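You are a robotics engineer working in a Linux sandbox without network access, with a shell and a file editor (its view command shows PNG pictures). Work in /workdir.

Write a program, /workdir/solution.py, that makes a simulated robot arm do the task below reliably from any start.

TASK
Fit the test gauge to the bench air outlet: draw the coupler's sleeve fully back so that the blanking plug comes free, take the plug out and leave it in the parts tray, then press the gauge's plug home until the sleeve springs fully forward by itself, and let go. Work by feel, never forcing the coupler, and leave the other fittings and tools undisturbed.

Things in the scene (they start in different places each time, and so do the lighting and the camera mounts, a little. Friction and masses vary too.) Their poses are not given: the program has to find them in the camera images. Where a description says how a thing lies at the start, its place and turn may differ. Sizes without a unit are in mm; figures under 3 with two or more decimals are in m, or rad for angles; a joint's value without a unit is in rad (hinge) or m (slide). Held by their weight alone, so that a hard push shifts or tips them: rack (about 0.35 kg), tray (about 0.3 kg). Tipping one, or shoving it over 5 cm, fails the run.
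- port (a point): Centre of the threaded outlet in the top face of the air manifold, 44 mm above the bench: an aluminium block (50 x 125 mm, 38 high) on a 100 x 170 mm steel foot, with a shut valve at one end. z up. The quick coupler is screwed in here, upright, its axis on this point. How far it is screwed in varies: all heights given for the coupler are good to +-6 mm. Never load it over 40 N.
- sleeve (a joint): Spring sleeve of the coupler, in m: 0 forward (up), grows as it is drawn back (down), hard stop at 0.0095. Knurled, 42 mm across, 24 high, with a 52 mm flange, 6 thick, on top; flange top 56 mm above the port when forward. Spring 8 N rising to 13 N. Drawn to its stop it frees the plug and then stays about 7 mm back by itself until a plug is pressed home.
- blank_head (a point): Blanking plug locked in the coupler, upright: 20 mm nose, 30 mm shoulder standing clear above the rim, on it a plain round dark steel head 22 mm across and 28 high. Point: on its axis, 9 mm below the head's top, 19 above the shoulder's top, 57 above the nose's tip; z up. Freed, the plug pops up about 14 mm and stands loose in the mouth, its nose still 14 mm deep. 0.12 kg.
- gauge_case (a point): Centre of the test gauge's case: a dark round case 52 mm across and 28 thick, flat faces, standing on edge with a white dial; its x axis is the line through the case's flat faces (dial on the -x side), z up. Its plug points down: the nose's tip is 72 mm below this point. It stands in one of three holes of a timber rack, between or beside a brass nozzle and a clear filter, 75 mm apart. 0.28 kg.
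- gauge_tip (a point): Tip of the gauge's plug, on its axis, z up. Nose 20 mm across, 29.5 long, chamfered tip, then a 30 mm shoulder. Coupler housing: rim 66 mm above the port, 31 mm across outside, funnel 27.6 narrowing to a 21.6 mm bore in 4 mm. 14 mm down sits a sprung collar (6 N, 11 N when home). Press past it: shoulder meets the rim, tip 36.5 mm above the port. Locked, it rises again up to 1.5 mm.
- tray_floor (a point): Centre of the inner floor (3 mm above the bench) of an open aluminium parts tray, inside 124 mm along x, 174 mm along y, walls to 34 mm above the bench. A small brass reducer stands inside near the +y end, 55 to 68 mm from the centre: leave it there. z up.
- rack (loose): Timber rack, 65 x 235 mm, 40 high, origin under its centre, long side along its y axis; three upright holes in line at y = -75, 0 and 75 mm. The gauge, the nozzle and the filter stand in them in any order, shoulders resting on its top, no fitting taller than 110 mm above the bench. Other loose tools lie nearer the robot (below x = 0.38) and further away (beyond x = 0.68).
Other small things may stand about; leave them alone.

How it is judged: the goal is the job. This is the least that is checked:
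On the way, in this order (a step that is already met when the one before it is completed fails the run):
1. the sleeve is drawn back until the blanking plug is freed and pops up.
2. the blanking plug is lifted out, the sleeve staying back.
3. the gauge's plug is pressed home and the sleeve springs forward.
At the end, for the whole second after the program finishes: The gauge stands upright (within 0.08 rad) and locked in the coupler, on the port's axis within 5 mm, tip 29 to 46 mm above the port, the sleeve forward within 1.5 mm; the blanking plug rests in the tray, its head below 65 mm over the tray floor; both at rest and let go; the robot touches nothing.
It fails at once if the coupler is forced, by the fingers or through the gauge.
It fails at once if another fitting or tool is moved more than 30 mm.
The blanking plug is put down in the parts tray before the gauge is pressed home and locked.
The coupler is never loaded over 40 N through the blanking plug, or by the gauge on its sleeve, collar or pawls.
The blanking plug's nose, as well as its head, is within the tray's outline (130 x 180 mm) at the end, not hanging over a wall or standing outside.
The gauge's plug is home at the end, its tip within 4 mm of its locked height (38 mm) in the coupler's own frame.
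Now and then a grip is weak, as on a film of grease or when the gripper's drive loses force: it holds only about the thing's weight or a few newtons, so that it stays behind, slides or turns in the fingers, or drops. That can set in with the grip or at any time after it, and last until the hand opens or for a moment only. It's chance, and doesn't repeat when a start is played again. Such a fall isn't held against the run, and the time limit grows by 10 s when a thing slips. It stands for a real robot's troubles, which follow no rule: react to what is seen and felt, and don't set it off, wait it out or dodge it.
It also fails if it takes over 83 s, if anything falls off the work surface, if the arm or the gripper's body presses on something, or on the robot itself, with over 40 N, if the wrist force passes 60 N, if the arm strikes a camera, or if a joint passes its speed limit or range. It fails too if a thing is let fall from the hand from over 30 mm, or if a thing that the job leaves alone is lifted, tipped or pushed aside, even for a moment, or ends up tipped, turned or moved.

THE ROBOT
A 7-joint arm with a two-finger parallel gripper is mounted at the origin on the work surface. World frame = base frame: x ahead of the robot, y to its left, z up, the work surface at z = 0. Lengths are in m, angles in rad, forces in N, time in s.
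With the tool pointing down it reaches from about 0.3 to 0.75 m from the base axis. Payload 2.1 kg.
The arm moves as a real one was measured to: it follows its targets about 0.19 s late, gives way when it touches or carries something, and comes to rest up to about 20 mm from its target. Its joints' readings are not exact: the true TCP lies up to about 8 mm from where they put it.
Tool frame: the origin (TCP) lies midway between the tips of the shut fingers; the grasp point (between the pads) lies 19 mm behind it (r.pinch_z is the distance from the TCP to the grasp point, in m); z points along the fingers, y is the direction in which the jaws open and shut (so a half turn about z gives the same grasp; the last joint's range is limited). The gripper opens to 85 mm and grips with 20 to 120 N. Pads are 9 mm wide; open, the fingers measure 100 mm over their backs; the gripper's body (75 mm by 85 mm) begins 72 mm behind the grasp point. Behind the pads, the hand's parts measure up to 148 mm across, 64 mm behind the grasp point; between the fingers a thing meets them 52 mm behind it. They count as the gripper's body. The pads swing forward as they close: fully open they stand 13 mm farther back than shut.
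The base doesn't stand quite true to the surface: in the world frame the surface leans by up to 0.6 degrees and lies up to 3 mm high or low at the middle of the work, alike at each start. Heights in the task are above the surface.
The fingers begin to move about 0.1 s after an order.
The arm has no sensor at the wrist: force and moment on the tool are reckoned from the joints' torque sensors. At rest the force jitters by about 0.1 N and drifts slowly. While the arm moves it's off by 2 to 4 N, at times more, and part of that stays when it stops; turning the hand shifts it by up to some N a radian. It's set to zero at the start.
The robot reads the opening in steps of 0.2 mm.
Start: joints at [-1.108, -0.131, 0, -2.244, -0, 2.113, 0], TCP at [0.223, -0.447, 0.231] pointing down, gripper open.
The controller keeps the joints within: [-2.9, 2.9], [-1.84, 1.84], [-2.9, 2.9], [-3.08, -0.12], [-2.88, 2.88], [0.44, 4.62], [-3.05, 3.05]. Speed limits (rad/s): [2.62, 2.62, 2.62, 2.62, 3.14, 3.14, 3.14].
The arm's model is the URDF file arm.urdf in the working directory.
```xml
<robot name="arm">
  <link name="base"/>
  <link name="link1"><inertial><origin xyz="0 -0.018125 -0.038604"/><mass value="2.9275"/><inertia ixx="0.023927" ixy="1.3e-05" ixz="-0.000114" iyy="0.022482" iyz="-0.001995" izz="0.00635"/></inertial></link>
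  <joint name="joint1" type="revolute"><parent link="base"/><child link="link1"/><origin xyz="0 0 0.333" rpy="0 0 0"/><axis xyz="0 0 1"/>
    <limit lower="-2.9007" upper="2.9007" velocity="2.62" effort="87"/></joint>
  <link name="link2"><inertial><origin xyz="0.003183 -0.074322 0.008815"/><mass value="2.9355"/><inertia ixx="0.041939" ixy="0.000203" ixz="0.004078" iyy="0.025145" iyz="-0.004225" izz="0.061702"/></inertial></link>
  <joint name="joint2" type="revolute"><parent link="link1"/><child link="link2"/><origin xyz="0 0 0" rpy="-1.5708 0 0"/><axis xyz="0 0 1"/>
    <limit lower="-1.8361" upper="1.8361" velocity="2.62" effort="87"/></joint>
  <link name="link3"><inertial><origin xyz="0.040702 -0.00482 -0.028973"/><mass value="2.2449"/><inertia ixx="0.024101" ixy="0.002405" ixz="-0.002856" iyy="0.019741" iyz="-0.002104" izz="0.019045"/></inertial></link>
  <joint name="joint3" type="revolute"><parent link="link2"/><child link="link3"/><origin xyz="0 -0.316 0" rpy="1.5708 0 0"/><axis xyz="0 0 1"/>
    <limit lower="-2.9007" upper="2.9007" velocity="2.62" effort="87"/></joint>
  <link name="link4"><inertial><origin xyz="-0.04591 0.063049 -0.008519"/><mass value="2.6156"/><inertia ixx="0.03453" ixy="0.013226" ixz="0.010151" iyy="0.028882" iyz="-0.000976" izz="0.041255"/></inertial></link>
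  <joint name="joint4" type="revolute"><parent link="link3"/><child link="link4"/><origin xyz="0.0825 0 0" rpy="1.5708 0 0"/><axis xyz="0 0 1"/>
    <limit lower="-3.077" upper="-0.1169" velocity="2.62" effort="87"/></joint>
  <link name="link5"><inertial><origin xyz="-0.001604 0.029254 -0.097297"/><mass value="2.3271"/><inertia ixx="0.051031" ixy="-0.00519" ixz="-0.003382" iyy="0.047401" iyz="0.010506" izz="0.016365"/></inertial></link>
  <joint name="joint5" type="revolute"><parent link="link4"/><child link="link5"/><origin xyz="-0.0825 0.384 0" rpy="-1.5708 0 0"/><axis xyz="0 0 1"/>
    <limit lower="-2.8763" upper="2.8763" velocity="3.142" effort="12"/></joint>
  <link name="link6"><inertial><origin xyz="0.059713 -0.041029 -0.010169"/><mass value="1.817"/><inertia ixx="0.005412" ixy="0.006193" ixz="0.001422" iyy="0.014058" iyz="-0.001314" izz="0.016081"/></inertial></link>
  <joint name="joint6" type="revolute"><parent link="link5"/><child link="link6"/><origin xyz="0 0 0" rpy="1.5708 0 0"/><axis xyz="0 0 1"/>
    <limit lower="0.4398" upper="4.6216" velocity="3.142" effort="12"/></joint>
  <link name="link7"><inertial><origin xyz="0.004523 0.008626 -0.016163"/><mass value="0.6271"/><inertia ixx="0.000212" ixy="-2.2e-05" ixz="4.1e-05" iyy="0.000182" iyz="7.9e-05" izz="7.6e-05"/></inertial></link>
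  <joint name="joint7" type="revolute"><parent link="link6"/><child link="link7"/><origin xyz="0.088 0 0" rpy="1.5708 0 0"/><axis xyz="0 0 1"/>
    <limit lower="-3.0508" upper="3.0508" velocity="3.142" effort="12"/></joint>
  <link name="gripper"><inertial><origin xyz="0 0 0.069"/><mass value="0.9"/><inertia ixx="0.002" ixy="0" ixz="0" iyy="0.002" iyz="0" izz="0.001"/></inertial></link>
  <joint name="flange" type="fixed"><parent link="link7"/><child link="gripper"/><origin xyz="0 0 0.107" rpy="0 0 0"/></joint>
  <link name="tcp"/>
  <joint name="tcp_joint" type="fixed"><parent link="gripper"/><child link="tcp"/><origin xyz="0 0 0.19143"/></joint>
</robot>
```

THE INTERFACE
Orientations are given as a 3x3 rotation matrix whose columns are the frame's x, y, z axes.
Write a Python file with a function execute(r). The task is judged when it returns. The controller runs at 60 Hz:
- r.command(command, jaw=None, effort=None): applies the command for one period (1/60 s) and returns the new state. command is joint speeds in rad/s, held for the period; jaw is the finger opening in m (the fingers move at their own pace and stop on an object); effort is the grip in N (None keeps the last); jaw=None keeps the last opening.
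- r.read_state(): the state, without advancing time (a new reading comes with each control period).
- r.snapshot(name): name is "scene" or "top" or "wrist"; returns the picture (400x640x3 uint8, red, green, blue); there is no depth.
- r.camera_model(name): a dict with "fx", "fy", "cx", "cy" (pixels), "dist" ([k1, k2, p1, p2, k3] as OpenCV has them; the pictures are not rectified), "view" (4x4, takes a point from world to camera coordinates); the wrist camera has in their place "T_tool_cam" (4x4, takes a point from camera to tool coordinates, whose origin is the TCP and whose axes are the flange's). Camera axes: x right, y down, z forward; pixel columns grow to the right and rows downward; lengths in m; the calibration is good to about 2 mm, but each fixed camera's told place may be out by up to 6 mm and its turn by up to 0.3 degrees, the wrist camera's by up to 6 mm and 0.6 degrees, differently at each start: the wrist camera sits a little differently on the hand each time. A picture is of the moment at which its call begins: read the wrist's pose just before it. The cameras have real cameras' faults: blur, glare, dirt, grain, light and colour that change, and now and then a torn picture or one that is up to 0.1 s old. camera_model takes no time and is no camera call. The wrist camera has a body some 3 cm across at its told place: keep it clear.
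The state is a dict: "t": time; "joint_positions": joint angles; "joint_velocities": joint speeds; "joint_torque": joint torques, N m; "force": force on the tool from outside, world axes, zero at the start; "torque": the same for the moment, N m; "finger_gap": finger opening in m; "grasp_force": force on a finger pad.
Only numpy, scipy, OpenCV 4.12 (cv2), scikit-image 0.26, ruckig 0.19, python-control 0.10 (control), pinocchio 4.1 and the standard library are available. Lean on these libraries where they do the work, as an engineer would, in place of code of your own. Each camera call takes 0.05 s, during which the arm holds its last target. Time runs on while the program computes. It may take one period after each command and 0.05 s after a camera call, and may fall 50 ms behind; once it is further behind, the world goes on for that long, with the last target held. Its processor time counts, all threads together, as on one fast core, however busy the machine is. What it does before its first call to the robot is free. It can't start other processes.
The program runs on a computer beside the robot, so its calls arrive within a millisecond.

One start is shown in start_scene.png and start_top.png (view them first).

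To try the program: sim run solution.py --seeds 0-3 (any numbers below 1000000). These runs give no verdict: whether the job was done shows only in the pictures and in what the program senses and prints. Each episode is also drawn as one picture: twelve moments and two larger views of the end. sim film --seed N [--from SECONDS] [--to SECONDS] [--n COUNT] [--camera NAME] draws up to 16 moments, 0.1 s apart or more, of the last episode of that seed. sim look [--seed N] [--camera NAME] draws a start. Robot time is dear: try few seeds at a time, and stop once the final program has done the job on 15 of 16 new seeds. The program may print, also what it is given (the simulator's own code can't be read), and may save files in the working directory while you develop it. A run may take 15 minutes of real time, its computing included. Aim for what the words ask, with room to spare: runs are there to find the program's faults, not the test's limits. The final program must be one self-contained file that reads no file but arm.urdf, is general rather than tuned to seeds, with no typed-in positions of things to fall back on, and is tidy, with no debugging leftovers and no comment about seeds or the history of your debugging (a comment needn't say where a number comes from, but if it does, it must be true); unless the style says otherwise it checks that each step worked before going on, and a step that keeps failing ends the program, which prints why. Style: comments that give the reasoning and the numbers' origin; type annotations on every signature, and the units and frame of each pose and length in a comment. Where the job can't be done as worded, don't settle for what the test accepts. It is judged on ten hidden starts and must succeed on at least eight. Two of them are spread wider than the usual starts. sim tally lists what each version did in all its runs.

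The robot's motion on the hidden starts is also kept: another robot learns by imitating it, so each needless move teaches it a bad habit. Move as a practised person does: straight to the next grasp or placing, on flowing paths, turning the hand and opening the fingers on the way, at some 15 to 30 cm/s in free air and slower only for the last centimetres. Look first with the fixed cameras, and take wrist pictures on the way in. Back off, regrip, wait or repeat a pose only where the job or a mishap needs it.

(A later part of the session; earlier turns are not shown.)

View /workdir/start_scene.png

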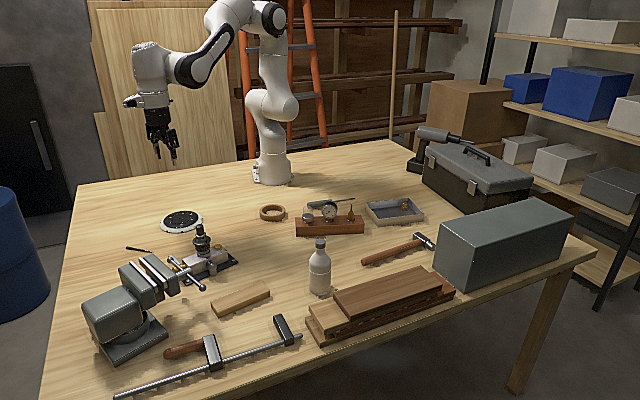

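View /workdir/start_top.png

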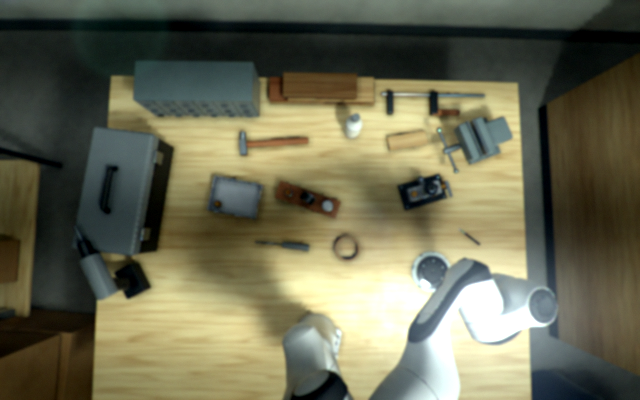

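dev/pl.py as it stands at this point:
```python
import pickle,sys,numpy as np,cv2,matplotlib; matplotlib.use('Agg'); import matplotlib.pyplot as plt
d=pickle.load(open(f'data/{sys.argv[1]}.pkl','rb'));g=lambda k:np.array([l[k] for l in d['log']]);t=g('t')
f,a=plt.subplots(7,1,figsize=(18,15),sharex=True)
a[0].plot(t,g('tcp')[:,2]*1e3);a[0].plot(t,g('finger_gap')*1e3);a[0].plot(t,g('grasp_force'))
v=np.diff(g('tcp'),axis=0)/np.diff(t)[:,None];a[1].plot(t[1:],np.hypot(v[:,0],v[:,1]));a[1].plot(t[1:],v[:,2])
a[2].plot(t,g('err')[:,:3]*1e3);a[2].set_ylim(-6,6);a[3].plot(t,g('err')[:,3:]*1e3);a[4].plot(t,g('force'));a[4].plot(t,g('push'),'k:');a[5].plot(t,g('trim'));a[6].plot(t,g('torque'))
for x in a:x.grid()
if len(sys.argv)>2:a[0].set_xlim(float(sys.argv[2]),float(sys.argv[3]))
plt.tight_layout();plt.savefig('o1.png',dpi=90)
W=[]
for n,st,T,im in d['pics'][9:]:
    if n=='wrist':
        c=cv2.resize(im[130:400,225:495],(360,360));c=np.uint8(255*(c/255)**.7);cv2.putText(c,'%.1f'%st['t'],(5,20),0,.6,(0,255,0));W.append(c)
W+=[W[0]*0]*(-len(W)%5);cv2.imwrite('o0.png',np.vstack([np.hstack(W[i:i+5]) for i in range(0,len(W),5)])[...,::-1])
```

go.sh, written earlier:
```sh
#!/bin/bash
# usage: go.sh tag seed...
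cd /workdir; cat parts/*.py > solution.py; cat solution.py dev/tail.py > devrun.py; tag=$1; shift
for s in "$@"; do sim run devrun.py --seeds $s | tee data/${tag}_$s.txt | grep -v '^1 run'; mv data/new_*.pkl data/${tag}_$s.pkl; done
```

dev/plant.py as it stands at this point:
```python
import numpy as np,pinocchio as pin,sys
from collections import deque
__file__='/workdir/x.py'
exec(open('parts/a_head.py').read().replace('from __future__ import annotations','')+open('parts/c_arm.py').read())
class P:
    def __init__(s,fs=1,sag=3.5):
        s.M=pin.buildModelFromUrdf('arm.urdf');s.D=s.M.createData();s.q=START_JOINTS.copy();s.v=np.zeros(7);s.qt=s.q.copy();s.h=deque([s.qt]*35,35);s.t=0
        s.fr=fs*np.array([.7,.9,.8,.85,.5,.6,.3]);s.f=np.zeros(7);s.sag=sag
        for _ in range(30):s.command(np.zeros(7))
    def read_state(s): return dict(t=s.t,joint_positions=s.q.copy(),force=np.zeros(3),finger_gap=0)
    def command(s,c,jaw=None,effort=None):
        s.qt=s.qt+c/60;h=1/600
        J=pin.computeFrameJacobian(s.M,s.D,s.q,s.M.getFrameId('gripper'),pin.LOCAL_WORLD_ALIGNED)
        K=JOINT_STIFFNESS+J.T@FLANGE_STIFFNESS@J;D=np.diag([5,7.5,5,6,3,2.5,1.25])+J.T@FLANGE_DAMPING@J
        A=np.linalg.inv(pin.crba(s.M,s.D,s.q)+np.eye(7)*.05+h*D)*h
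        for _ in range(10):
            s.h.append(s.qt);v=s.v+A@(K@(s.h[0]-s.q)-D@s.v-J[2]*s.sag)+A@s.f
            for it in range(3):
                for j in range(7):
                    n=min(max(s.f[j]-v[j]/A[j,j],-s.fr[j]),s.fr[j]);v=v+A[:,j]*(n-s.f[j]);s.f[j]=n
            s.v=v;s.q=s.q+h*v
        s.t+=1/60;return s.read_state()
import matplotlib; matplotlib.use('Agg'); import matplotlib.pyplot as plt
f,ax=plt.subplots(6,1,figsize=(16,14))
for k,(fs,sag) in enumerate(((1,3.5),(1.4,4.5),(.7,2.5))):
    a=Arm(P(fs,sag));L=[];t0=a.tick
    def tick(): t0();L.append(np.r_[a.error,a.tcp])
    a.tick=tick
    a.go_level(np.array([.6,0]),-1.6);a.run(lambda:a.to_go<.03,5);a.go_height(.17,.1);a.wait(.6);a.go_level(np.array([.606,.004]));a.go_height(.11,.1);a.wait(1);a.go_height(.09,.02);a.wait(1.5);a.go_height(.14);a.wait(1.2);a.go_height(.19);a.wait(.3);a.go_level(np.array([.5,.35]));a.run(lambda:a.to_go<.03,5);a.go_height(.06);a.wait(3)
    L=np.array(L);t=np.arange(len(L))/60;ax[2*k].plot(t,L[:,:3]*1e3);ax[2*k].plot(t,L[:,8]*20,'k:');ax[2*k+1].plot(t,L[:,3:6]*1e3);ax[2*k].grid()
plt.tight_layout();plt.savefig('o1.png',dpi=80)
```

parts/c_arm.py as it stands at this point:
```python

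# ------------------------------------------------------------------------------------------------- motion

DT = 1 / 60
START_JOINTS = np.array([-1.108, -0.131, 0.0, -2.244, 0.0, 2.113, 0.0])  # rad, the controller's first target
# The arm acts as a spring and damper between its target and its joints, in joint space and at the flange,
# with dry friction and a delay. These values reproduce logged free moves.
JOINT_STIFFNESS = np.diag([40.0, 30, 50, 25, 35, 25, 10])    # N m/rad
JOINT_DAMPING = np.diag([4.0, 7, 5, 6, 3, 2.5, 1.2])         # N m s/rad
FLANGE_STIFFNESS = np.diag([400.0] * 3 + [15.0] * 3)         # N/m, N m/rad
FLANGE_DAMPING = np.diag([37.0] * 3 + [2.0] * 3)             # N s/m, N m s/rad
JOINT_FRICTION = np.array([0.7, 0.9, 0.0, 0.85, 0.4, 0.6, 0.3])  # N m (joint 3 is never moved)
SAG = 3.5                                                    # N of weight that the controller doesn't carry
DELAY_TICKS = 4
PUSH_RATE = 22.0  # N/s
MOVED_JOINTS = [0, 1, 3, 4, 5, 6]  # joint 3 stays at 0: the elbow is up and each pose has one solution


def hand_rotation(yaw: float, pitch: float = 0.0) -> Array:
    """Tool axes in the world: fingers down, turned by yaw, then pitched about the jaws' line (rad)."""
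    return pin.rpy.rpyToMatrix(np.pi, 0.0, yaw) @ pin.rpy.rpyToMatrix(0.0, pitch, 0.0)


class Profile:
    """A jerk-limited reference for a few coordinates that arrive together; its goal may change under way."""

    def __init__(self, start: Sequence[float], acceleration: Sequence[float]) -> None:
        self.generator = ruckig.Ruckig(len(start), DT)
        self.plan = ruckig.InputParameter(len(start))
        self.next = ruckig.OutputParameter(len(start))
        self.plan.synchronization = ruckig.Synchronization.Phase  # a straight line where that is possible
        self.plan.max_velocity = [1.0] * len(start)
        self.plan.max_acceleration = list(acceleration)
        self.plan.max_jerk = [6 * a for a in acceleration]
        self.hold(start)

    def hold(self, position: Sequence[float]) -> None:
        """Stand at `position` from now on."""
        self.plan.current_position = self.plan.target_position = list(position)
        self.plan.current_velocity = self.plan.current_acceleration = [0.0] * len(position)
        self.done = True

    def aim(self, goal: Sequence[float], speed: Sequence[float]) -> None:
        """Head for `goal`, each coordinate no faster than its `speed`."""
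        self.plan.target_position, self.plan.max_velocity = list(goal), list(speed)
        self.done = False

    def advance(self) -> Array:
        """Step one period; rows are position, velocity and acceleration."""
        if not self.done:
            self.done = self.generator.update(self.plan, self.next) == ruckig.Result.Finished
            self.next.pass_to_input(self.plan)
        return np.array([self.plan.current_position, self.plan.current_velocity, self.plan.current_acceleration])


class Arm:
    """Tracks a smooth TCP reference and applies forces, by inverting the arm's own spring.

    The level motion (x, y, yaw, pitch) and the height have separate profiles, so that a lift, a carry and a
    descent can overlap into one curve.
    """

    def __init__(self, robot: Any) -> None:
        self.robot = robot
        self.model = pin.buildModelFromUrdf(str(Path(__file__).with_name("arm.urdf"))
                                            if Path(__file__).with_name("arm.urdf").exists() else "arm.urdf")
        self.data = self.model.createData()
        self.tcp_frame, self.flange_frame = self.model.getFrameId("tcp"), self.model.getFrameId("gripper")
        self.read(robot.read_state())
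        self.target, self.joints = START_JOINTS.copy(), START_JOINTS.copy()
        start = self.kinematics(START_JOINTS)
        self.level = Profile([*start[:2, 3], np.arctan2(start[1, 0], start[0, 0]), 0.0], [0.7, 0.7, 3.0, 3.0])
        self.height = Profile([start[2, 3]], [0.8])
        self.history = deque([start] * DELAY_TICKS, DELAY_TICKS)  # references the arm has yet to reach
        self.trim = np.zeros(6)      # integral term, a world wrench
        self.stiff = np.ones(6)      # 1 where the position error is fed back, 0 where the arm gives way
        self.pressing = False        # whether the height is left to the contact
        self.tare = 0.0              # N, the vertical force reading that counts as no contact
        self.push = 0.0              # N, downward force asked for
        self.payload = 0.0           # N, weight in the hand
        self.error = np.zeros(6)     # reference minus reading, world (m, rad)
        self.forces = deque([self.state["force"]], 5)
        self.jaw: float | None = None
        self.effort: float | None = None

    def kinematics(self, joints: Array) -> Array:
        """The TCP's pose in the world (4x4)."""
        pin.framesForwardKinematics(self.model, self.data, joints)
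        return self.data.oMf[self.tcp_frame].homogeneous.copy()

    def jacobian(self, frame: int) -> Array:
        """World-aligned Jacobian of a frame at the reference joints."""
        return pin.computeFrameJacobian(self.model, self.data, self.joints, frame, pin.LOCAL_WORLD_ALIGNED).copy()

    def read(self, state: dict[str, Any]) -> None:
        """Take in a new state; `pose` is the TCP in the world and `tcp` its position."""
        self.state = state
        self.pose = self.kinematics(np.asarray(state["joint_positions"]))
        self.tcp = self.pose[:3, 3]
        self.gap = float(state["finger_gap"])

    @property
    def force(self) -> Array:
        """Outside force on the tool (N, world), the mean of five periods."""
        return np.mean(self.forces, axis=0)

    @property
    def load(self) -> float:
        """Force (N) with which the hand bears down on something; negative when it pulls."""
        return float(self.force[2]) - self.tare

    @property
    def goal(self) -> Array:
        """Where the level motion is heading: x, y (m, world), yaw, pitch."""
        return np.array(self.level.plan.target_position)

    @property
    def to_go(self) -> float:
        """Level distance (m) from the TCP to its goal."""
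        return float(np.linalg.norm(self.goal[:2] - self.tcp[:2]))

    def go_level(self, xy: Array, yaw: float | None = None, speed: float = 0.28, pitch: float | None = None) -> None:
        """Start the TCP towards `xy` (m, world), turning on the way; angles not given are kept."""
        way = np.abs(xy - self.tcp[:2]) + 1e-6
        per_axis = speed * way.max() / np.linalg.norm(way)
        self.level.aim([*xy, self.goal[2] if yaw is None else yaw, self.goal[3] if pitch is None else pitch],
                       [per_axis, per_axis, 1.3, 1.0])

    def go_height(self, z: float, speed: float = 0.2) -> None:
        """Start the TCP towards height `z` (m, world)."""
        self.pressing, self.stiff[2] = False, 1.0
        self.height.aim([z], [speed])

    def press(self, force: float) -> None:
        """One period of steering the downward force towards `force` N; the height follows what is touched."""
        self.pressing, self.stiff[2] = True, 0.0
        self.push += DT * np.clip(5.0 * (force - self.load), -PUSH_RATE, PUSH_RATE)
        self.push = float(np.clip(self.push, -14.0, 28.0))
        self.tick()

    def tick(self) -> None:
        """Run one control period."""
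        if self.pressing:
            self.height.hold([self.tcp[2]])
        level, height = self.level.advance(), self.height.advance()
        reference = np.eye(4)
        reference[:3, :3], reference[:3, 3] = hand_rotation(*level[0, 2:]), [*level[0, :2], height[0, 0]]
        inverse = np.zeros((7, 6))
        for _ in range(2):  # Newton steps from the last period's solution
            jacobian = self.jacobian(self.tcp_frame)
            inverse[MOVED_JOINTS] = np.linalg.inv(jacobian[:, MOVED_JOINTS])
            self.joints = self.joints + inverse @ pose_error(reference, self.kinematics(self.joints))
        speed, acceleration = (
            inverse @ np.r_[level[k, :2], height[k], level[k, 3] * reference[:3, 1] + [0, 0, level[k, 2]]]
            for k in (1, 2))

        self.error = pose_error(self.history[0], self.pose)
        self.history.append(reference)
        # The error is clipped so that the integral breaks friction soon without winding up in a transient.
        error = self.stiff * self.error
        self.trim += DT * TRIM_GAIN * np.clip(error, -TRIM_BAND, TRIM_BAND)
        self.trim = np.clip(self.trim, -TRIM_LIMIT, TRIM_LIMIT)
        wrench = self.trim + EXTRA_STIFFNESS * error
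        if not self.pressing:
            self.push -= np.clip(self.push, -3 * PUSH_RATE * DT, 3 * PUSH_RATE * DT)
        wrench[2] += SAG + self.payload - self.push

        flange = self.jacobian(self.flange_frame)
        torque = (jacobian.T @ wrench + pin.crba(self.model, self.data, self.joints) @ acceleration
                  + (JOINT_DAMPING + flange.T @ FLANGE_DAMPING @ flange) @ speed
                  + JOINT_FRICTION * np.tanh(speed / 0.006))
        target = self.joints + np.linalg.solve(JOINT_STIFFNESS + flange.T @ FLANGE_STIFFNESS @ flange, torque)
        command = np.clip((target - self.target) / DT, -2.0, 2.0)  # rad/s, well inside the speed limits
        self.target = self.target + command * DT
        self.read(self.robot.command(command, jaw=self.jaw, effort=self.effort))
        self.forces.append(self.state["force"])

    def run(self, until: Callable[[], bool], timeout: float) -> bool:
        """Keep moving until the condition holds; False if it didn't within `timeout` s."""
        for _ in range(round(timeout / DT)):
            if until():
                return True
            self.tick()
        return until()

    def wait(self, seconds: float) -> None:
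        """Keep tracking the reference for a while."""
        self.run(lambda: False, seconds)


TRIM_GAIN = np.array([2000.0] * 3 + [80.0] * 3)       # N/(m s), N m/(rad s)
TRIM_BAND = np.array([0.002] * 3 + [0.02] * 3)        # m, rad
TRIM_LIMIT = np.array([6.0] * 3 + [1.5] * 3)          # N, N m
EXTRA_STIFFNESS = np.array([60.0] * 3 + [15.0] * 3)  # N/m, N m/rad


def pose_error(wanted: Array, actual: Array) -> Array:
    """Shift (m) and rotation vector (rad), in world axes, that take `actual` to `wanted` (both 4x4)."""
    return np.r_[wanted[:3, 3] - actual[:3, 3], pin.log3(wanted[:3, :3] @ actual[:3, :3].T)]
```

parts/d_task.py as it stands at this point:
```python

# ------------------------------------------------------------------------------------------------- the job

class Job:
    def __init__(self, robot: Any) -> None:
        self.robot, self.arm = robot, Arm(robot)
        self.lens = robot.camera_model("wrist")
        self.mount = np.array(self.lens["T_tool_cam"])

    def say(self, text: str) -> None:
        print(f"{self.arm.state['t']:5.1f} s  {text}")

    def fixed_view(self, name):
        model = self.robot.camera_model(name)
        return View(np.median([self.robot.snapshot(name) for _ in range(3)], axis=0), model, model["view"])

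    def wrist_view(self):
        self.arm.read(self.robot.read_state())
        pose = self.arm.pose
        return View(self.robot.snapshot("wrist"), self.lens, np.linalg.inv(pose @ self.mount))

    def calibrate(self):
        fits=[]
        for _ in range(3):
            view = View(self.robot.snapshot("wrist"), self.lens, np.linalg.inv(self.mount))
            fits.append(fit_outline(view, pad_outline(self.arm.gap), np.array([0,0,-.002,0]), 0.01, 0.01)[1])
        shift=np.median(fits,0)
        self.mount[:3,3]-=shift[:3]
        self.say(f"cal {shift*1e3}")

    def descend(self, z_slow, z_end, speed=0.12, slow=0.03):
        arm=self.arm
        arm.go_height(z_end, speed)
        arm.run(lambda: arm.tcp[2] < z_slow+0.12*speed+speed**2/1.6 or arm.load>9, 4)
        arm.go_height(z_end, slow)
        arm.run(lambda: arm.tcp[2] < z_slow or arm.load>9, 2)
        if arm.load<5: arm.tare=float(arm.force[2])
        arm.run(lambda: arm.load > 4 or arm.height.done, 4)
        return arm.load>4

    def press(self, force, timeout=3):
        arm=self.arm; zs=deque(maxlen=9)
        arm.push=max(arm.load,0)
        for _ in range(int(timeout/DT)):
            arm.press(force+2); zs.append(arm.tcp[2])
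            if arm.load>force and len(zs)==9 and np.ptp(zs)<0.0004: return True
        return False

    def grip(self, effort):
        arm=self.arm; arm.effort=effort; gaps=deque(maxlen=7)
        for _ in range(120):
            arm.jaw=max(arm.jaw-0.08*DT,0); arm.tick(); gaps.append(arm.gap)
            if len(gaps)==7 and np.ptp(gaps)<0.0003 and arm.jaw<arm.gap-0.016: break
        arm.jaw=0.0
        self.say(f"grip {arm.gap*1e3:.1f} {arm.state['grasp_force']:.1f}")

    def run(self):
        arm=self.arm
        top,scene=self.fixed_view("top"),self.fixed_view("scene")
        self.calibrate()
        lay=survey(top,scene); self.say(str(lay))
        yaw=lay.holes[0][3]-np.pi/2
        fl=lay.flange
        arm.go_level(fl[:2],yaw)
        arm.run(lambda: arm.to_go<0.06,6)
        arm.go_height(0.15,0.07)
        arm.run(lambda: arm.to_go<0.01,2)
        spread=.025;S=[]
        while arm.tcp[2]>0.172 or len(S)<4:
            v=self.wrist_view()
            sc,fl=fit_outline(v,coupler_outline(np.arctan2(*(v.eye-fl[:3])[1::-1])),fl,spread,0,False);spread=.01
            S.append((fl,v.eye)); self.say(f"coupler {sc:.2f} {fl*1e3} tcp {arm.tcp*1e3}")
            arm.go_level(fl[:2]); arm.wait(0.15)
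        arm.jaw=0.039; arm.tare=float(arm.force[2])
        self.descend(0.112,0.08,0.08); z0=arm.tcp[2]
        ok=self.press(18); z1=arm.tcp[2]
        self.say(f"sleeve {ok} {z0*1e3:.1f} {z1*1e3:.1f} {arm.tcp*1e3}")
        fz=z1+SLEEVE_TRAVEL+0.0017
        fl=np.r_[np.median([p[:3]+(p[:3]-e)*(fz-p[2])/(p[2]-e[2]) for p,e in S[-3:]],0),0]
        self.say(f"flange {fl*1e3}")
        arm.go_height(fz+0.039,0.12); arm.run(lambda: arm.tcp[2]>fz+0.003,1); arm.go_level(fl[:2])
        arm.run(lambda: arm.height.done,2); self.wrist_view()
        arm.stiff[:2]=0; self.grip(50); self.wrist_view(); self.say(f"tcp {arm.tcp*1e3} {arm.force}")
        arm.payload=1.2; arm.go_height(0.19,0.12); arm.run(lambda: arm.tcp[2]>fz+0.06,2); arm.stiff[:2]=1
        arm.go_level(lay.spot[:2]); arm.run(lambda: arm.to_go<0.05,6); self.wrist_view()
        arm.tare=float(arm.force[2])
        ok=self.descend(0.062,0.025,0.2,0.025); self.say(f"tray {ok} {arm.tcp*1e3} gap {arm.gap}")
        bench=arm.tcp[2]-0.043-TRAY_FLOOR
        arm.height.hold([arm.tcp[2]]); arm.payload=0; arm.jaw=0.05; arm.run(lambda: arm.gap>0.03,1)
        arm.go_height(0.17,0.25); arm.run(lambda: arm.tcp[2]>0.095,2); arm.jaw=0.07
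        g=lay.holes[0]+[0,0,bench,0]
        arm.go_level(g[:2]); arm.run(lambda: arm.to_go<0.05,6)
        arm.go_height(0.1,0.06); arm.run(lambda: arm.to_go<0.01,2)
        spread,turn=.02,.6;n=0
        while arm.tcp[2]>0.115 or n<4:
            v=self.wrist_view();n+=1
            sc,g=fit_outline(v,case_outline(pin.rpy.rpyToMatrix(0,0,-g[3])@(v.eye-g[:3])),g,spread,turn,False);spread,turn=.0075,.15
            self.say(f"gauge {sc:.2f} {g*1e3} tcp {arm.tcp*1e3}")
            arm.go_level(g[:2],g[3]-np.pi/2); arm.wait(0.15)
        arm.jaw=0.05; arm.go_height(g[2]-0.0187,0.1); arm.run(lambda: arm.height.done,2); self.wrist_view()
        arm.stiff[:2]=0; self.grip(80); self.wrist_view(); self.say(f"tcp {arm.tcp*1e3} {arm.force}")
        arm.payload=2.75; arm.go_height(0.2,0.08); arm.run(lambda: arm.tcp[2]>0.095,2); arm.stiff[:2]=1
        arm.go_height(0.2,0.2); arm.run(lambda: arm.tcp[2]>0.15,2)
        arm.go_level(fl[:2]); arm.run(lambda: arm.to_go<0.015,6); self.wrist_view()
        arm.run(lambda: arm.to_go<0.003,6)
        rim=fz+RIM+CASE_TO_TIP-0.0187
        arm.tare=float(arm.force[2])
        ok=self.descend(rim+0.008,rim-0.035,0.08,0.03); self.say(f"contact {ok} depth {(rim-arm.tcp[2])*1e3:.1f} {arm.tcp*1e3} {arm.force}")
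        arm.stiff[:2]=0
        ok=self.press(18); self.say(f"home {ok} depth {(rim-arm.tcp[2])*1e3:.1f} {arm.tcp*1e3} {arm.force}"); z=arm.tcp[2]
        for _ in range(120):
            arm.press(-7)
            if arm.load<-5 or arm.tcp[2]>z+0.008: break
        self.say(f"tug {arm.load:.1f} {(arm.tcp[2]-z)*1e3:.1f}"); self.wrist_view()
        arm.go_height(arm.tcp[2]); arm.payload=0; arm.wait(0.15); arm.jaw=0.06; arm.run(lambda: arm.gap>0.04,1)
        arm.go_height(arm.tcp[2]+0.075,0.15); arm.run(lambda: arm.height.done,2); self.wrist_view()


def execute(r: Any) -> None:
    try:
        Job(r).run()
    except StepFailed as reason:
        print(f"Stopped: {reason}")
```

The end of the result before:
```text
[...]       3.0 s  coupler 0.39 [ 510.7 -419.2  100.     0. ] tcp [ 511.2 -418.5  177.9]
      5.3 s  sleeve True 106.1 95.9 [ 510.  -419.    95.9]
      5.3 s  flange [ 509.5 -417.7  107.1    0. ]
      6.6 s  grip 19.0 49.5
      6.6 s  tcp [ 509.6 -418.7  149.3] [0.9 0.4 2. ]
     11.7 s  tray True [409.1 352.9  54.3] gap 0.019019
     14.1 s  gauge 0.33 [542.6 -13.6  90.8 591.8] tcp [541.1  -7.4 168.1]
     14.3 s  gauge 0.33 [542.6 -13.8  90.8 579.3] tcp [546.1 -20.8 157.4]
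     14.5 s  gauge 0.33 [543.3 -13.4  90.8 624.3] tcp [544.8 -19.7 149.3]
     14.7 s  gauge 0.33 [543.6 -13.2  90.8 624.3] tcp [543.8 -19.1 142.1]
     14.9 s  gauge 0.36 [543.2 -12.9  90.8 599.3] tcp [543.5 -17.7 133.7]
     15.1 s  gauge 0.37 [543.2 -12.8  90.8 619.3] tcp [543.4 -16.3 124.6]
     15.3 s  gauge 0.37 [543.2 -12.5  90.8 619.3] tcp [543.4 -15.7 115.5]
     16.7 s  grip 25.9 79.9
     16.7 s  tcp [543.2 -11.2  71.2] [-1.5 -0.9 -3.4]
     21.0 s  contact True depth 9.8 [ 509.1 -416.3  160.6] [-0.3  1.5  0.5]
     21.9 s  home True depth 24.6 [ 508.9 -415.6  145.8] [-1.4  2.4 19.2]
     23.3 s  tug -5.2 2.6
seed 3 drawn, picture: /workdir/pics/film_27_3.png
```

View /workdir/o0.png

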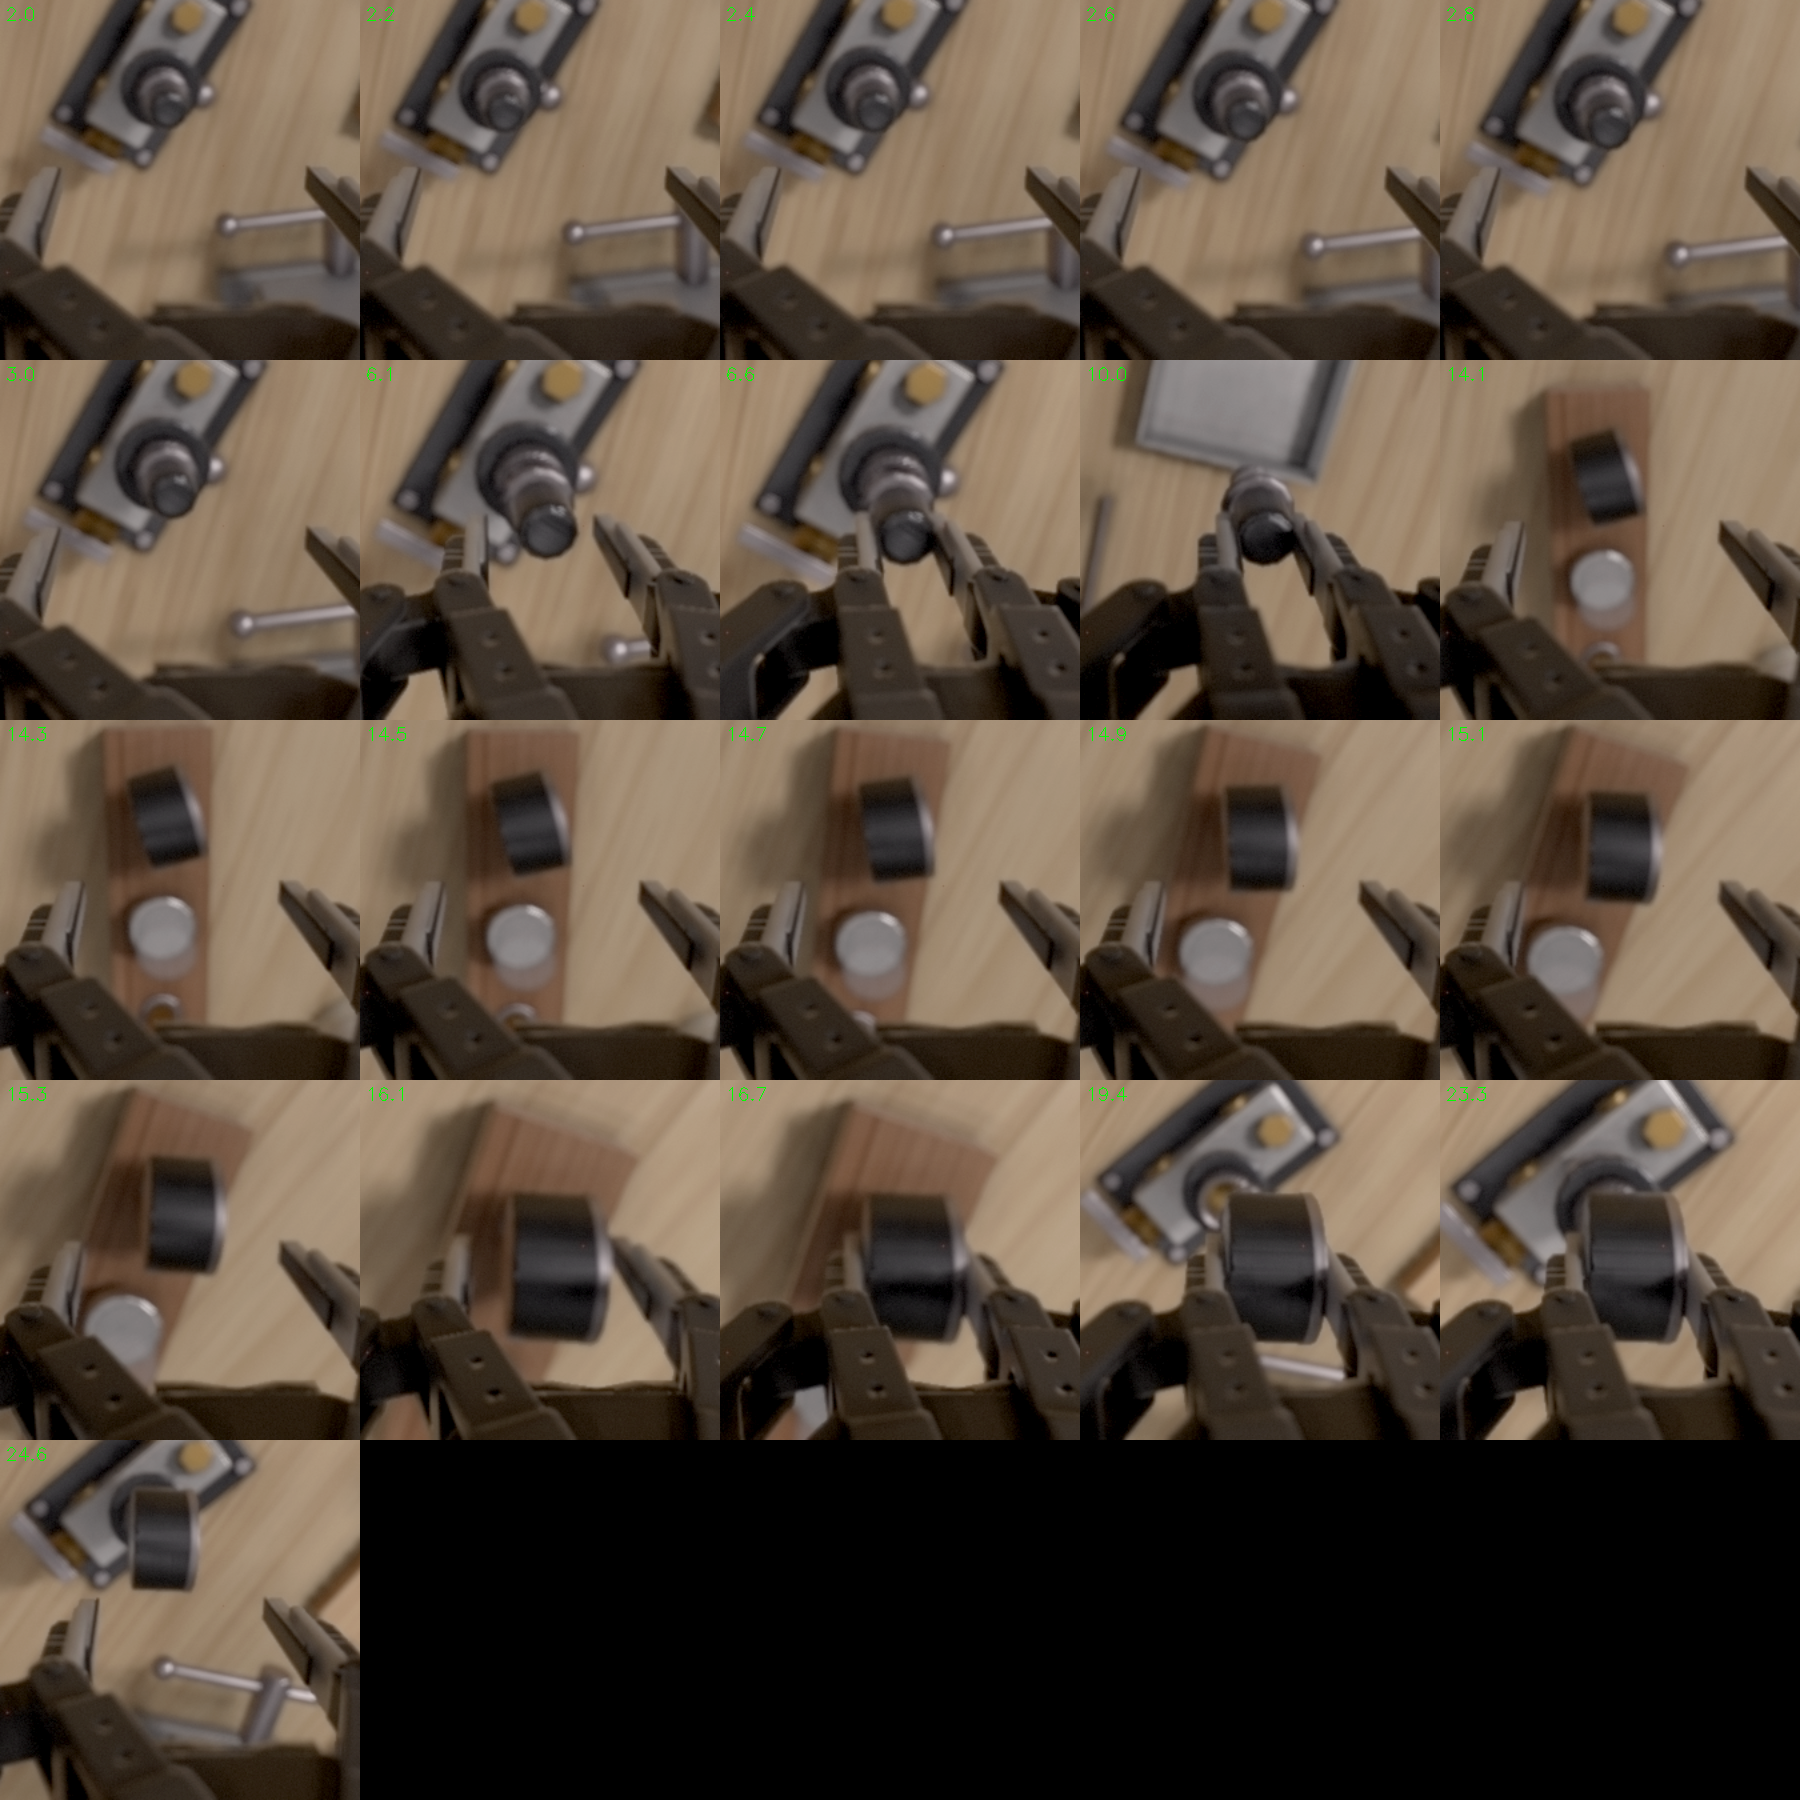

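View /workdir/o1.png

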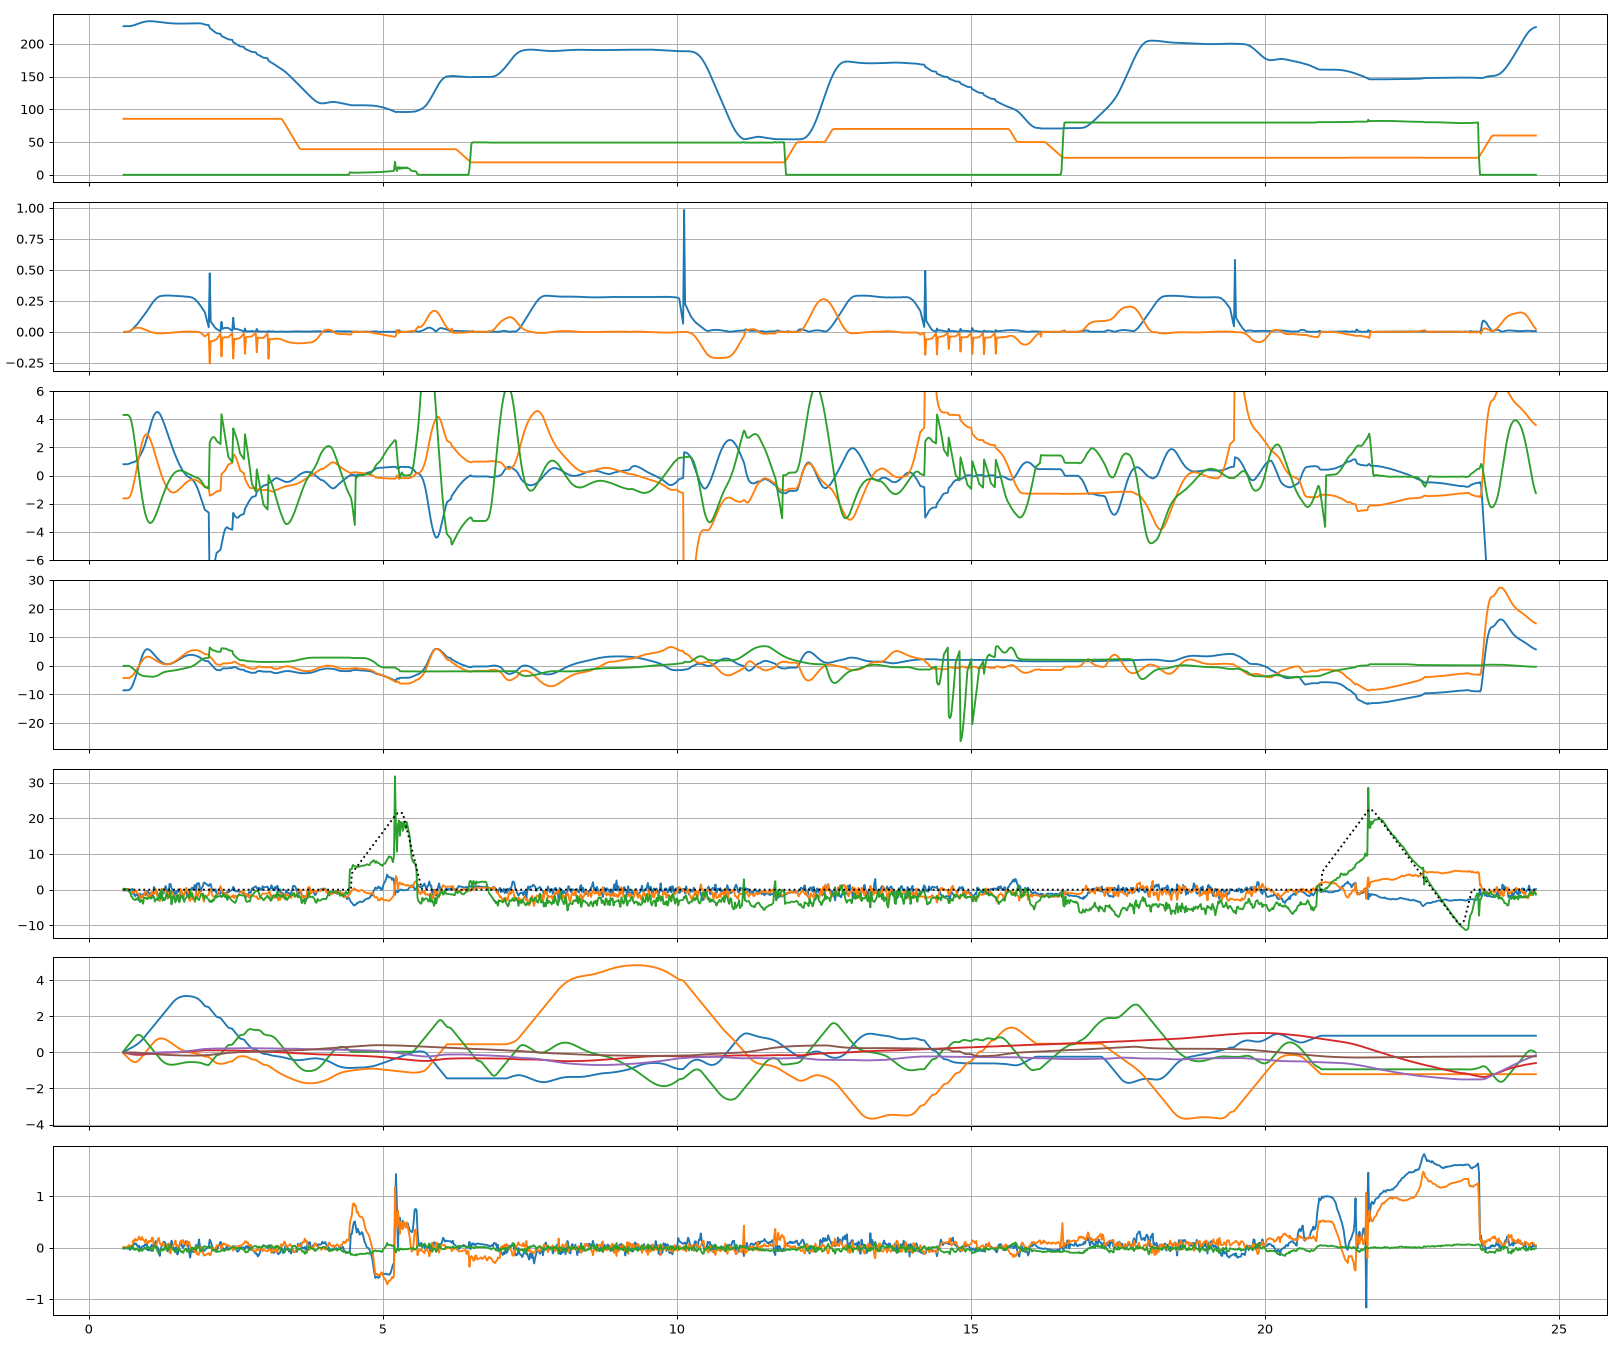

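```bash
cd /workdir; python - <<'E'
s=open('parts/c_arm.py').read()
s=s.replace('''        self.push += DT * np.clip(5.0 * (force - self.load), -PUSH_RATE, PUSH_RATE)
''','''        # The force stops growing as the hand's speed nears 25 mm/s, so that a hard stop is met gently.
        sinking = (self.heights[0] - self.heights[-1]) / (DT * (len(self.heights) - 1))
        self.push += DT * min(max(8.0 * (force - self.load), -2 * PUSH_RATE), PUSH_RATE * (1 - sinking / 0.025),
                              PUSH_RATE)
''').replace("PUSH_RATE = 22.0","PUSH_RATE = 28.0")
s=s.replace('''        self.jaw: float''','''        self.heights = deque([self.tcp[2]] * 4, 4)
        self.jaw: float''').replace('''        self.forces.append(self.state["force"])
''','''        self.forces.append(self.state["force"])
        self.heights.append(self.tcp[2])

    def skip(self, periods: int) -> None:
        """Let the reference run on over periods in which no command could be sent."""
        for _ in range(periods):
            self.history.append(self.next_reference()[0])
''')
s=s.replace('''    def tick(self) -> None:
        """Run one control period."""
''','''    def next_reference(self) -> tuple[Array, Array, Array]:
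        """Advance the profiles: the TCP's world pose (4x4), twist and acceleration."""
''').replace('''        inverse = np.zeros((7, 6))
''','''        twist, rate = (np.r_[level[k, :2], height[k], level[k, 3] * reference[:3, 1] + [0, 0, level[k, 2]]]
                       for k in (1, 2))
        return reference, twist, rate

    def tick(self) -> None:
        """Run one control period."""
        reference, twist, rate = self.next_reference()
        inverse = np.zeros((7, 6))
''').replace('''        speed, acceleration = (
            inverse @ np.r_[level[k, :2], height[k], level[k, 3] * reference[:3, 1] + [0, 0, level[k, 2]]]
            for k in (1, 2))
''','''        speed, acceleration = inverse @ twist, inverse @ rate
''').replace("DELAY_TICKS = 4","DELAY_TICKS = 5")
open('parts/c_arm.py','w').write(s)
s=open('parts/d_task.py').read()
s=s.replace('''        return View(self.robot.snapshot("wrist"), self.lens, np.linalg.inv(pose @ self.mount))''','''        self.arm.skip(3)
        return View(self.robot.snapshot("wrist"), self.lens, np.linalg.inv(pose @ self.mount))''')
s=s.replace("stiff[:2]=0","stiff[:]=0").replace("stiff[:2]=1","stiff[:]=1")
s=s.replace("        arm.payload=1.2;","        hang=arm.tcp[2]-(fz-0.004)\n        arm.payload=1.2;").replace("-0.043-TRAY","-hang-TRAY")
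s=s.replace("        arm.payload=2.75;","        hang=arm.tcp[2]-(g[2]-CASE_TO_TIP)\n        arm.payload=2.75;").replace("rim=fz+RIM+CASE_TO_TIP-0.0187","rim=fz+RIM+hang")
s=s.replace("arm.run(lambda: arm.to_go<0.05,6); self.wrist_view()","arm.run(lambda: arm.to_go<0.05,6)")
s=s.replace("arm.run(lambda: arm.to_go<0.015,6); self.wrist_view()\n        arm.run(lambda: arm.to_go<0.003,6)","arm.run(lambda: arm.to_go<0.003,6); self.wrist_view()")
s=s.replace("; self.say(str(lay))","")
open('parts/d_task.py','w').write(s)
E
sed -i 's/dict(st,err/dict(st,target=a.target,err/' dev/tail.py
./go.sh a 0 1 2 8 | grep -v "coupler 0\|gauge 0"; python dev/pl.py a_2
```

View /workdir/o1.png

```text
seed 0: ran (25.25 s, 0.3 s of it while the program computed)
  peaks (forces smoothed over 0.04 s; joint_speed as a share of its limit): {'wrist_N': 18.62, 'joint_speed': 0.29}
  printed:
      0.0 s  cal [  3.6  -2.6  -3.5 -12.5]
      6.8 s  sleeve True 96.8 87.2 [654.9  -6.2  87.2]
      6.8 s  flange [655.7  -8.4  98.4   0. ]
      8.0 s  grip 19.0 49.4
      8.0 s  tcp [657.9  -7.9 139.7] [ 2.1  0.5 -0.3]
     11.1 s  tray True [499.7 180.7  51.7] gap 0.019019
     16.3 s  grip 26.1 79.4
     16.3 s  tcp [ 563.6 -363.5   67.7] [1.9 1.1 1.2]
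     20.8 s  contact True depth 13.0 [655.9  -8.3 149.1] [1.1 2.3 2.2]
     22.0 s  home True depth 28.3 [655.2  -7.5 133.9] [ 1.   2.1 15.8]
     22.6 s  tug -5.0 2.6
seed 0 drawn, picture: /workdir/pics/film_28_0.png
seed 1: ran (26.03 s, 0.25 s of it while the program computed)
  peaks (forces smoothed over 0.04 s; joint_speed as a share of its limit): {'wrist_N': 15.86, 'joint_speed': 0.37}
  printed:
      0.0 s  cal [ 2.6  3.  -3.5 -5. ]
      5.5 s  sleeve True 99.9 90.1 [ 544.1 -434.4   90.1]
      5.5 s  flange [ 544.4 -435.7  101.3    0. ]
      6.8 s  grip 19.0 49.6
      6.8 s  tcp [ 545.8 -435.9  141.8] [-1.5  1.6  0.1]
     12.3 s  tray True [517.  396.3  50.9] gap 0.020691
     17.1 s  grip 26.1 78.7
     17.1 s  tcp [449.7 -75.4  67.6] [-0.1  1.5  2.1]
     21.6 s  contact True depth 13.2 [ 545.1 -435.8  151.7] [1.9 2.  1.6]
     22.8 s  home True depth 28.5 [ 544.3 -435.2  136.5] [ 1.3  2.5 15.4]
     23.4 s  tug -5.1 2.4
seed 1 drawn, picture: /workdir/pics/film_29_1.png
seed 2: ran (25.05 s, 0.35 s of it while the program computed)
  peaks (forces smoothed over 0.04 s; joint_speed as a share of its limit): {'wrist_N': 20.45, 'joint_speed': 0.35}
  printed:
      0.0 s  cal [ 4.6 -1.8 -1.7  0. ]
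      6.5 s  sleeve True 102.3 92.5 [602.1 -22.3  92.5]
      6.5 s  flange [603.  -22.1 103.7   0. ]
      7.8 s  grip 19.0 49.2
      7.8 s  tcp [605.3 -21.5 146.2] [-3.5 -0.6  0.5]
     11.1 s  tray True [ 497.3 -283.8   51.2] gap 0.019019
     16.3 s  grip 26.3 79.9
     16.3 s  tcp [615.3 259.7  65.9] [-0.7 -2.1  1.5]
     20.6 s  contact True depth 17.0 [603.1 -21.7 150.4] [-2.  -2.4  0.5]
     21.8 s  home True depth 32.1 [601.7 -21.7 135.3] [-1.2 -2.1 16.5]
     22.3 s  tug -5.1 2.5
seed 2 drawn, picture: /workdir/pics/film_30_2.png
seed 8: ran (27.27 s, 0.28 s of it while the program computed)
  peaks (forces smoothed over 0.04 s; joint_speed as a share of its limit): {'wrist_N': 19.21, 'joint_speed': 0.41}
  printed:
      0.0 s  cal [ 2.   1.1 -3.1  0. ]
      5.6 s  sleeve True 99.2 89.5 [ 519.3 -300.2   89.5]
      5.6 s  flange [ 519.9 -300.2  100.7    0. ]
      6.9 s  grip 18.8 49.7
      6.9 s  tcp [ 521.1 -301.8  142.3] [-1.1  1.6  0.6]
     10.5 s  tray True [505.6  68.3  51.5] gap 0.01881
     16.6 s  grip 12.7 71.6
     16.6 s  tcp [400.6 446.   69.5] [ 0.7 -1.7  3.5]
     22.6 s  contact True depth 17.3 [ 520.8 -300.5  149.5] [1.9 0.9 1.7]
     23.9 s  home True depth 32.9 [ 519.5 -299.9  133.8] [ 1.1 -0.7 15.7]
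     24.5 s  tug -5.8 2.6
seed 8 drawn, picture: /workdir/pics/film_31_8.png
```

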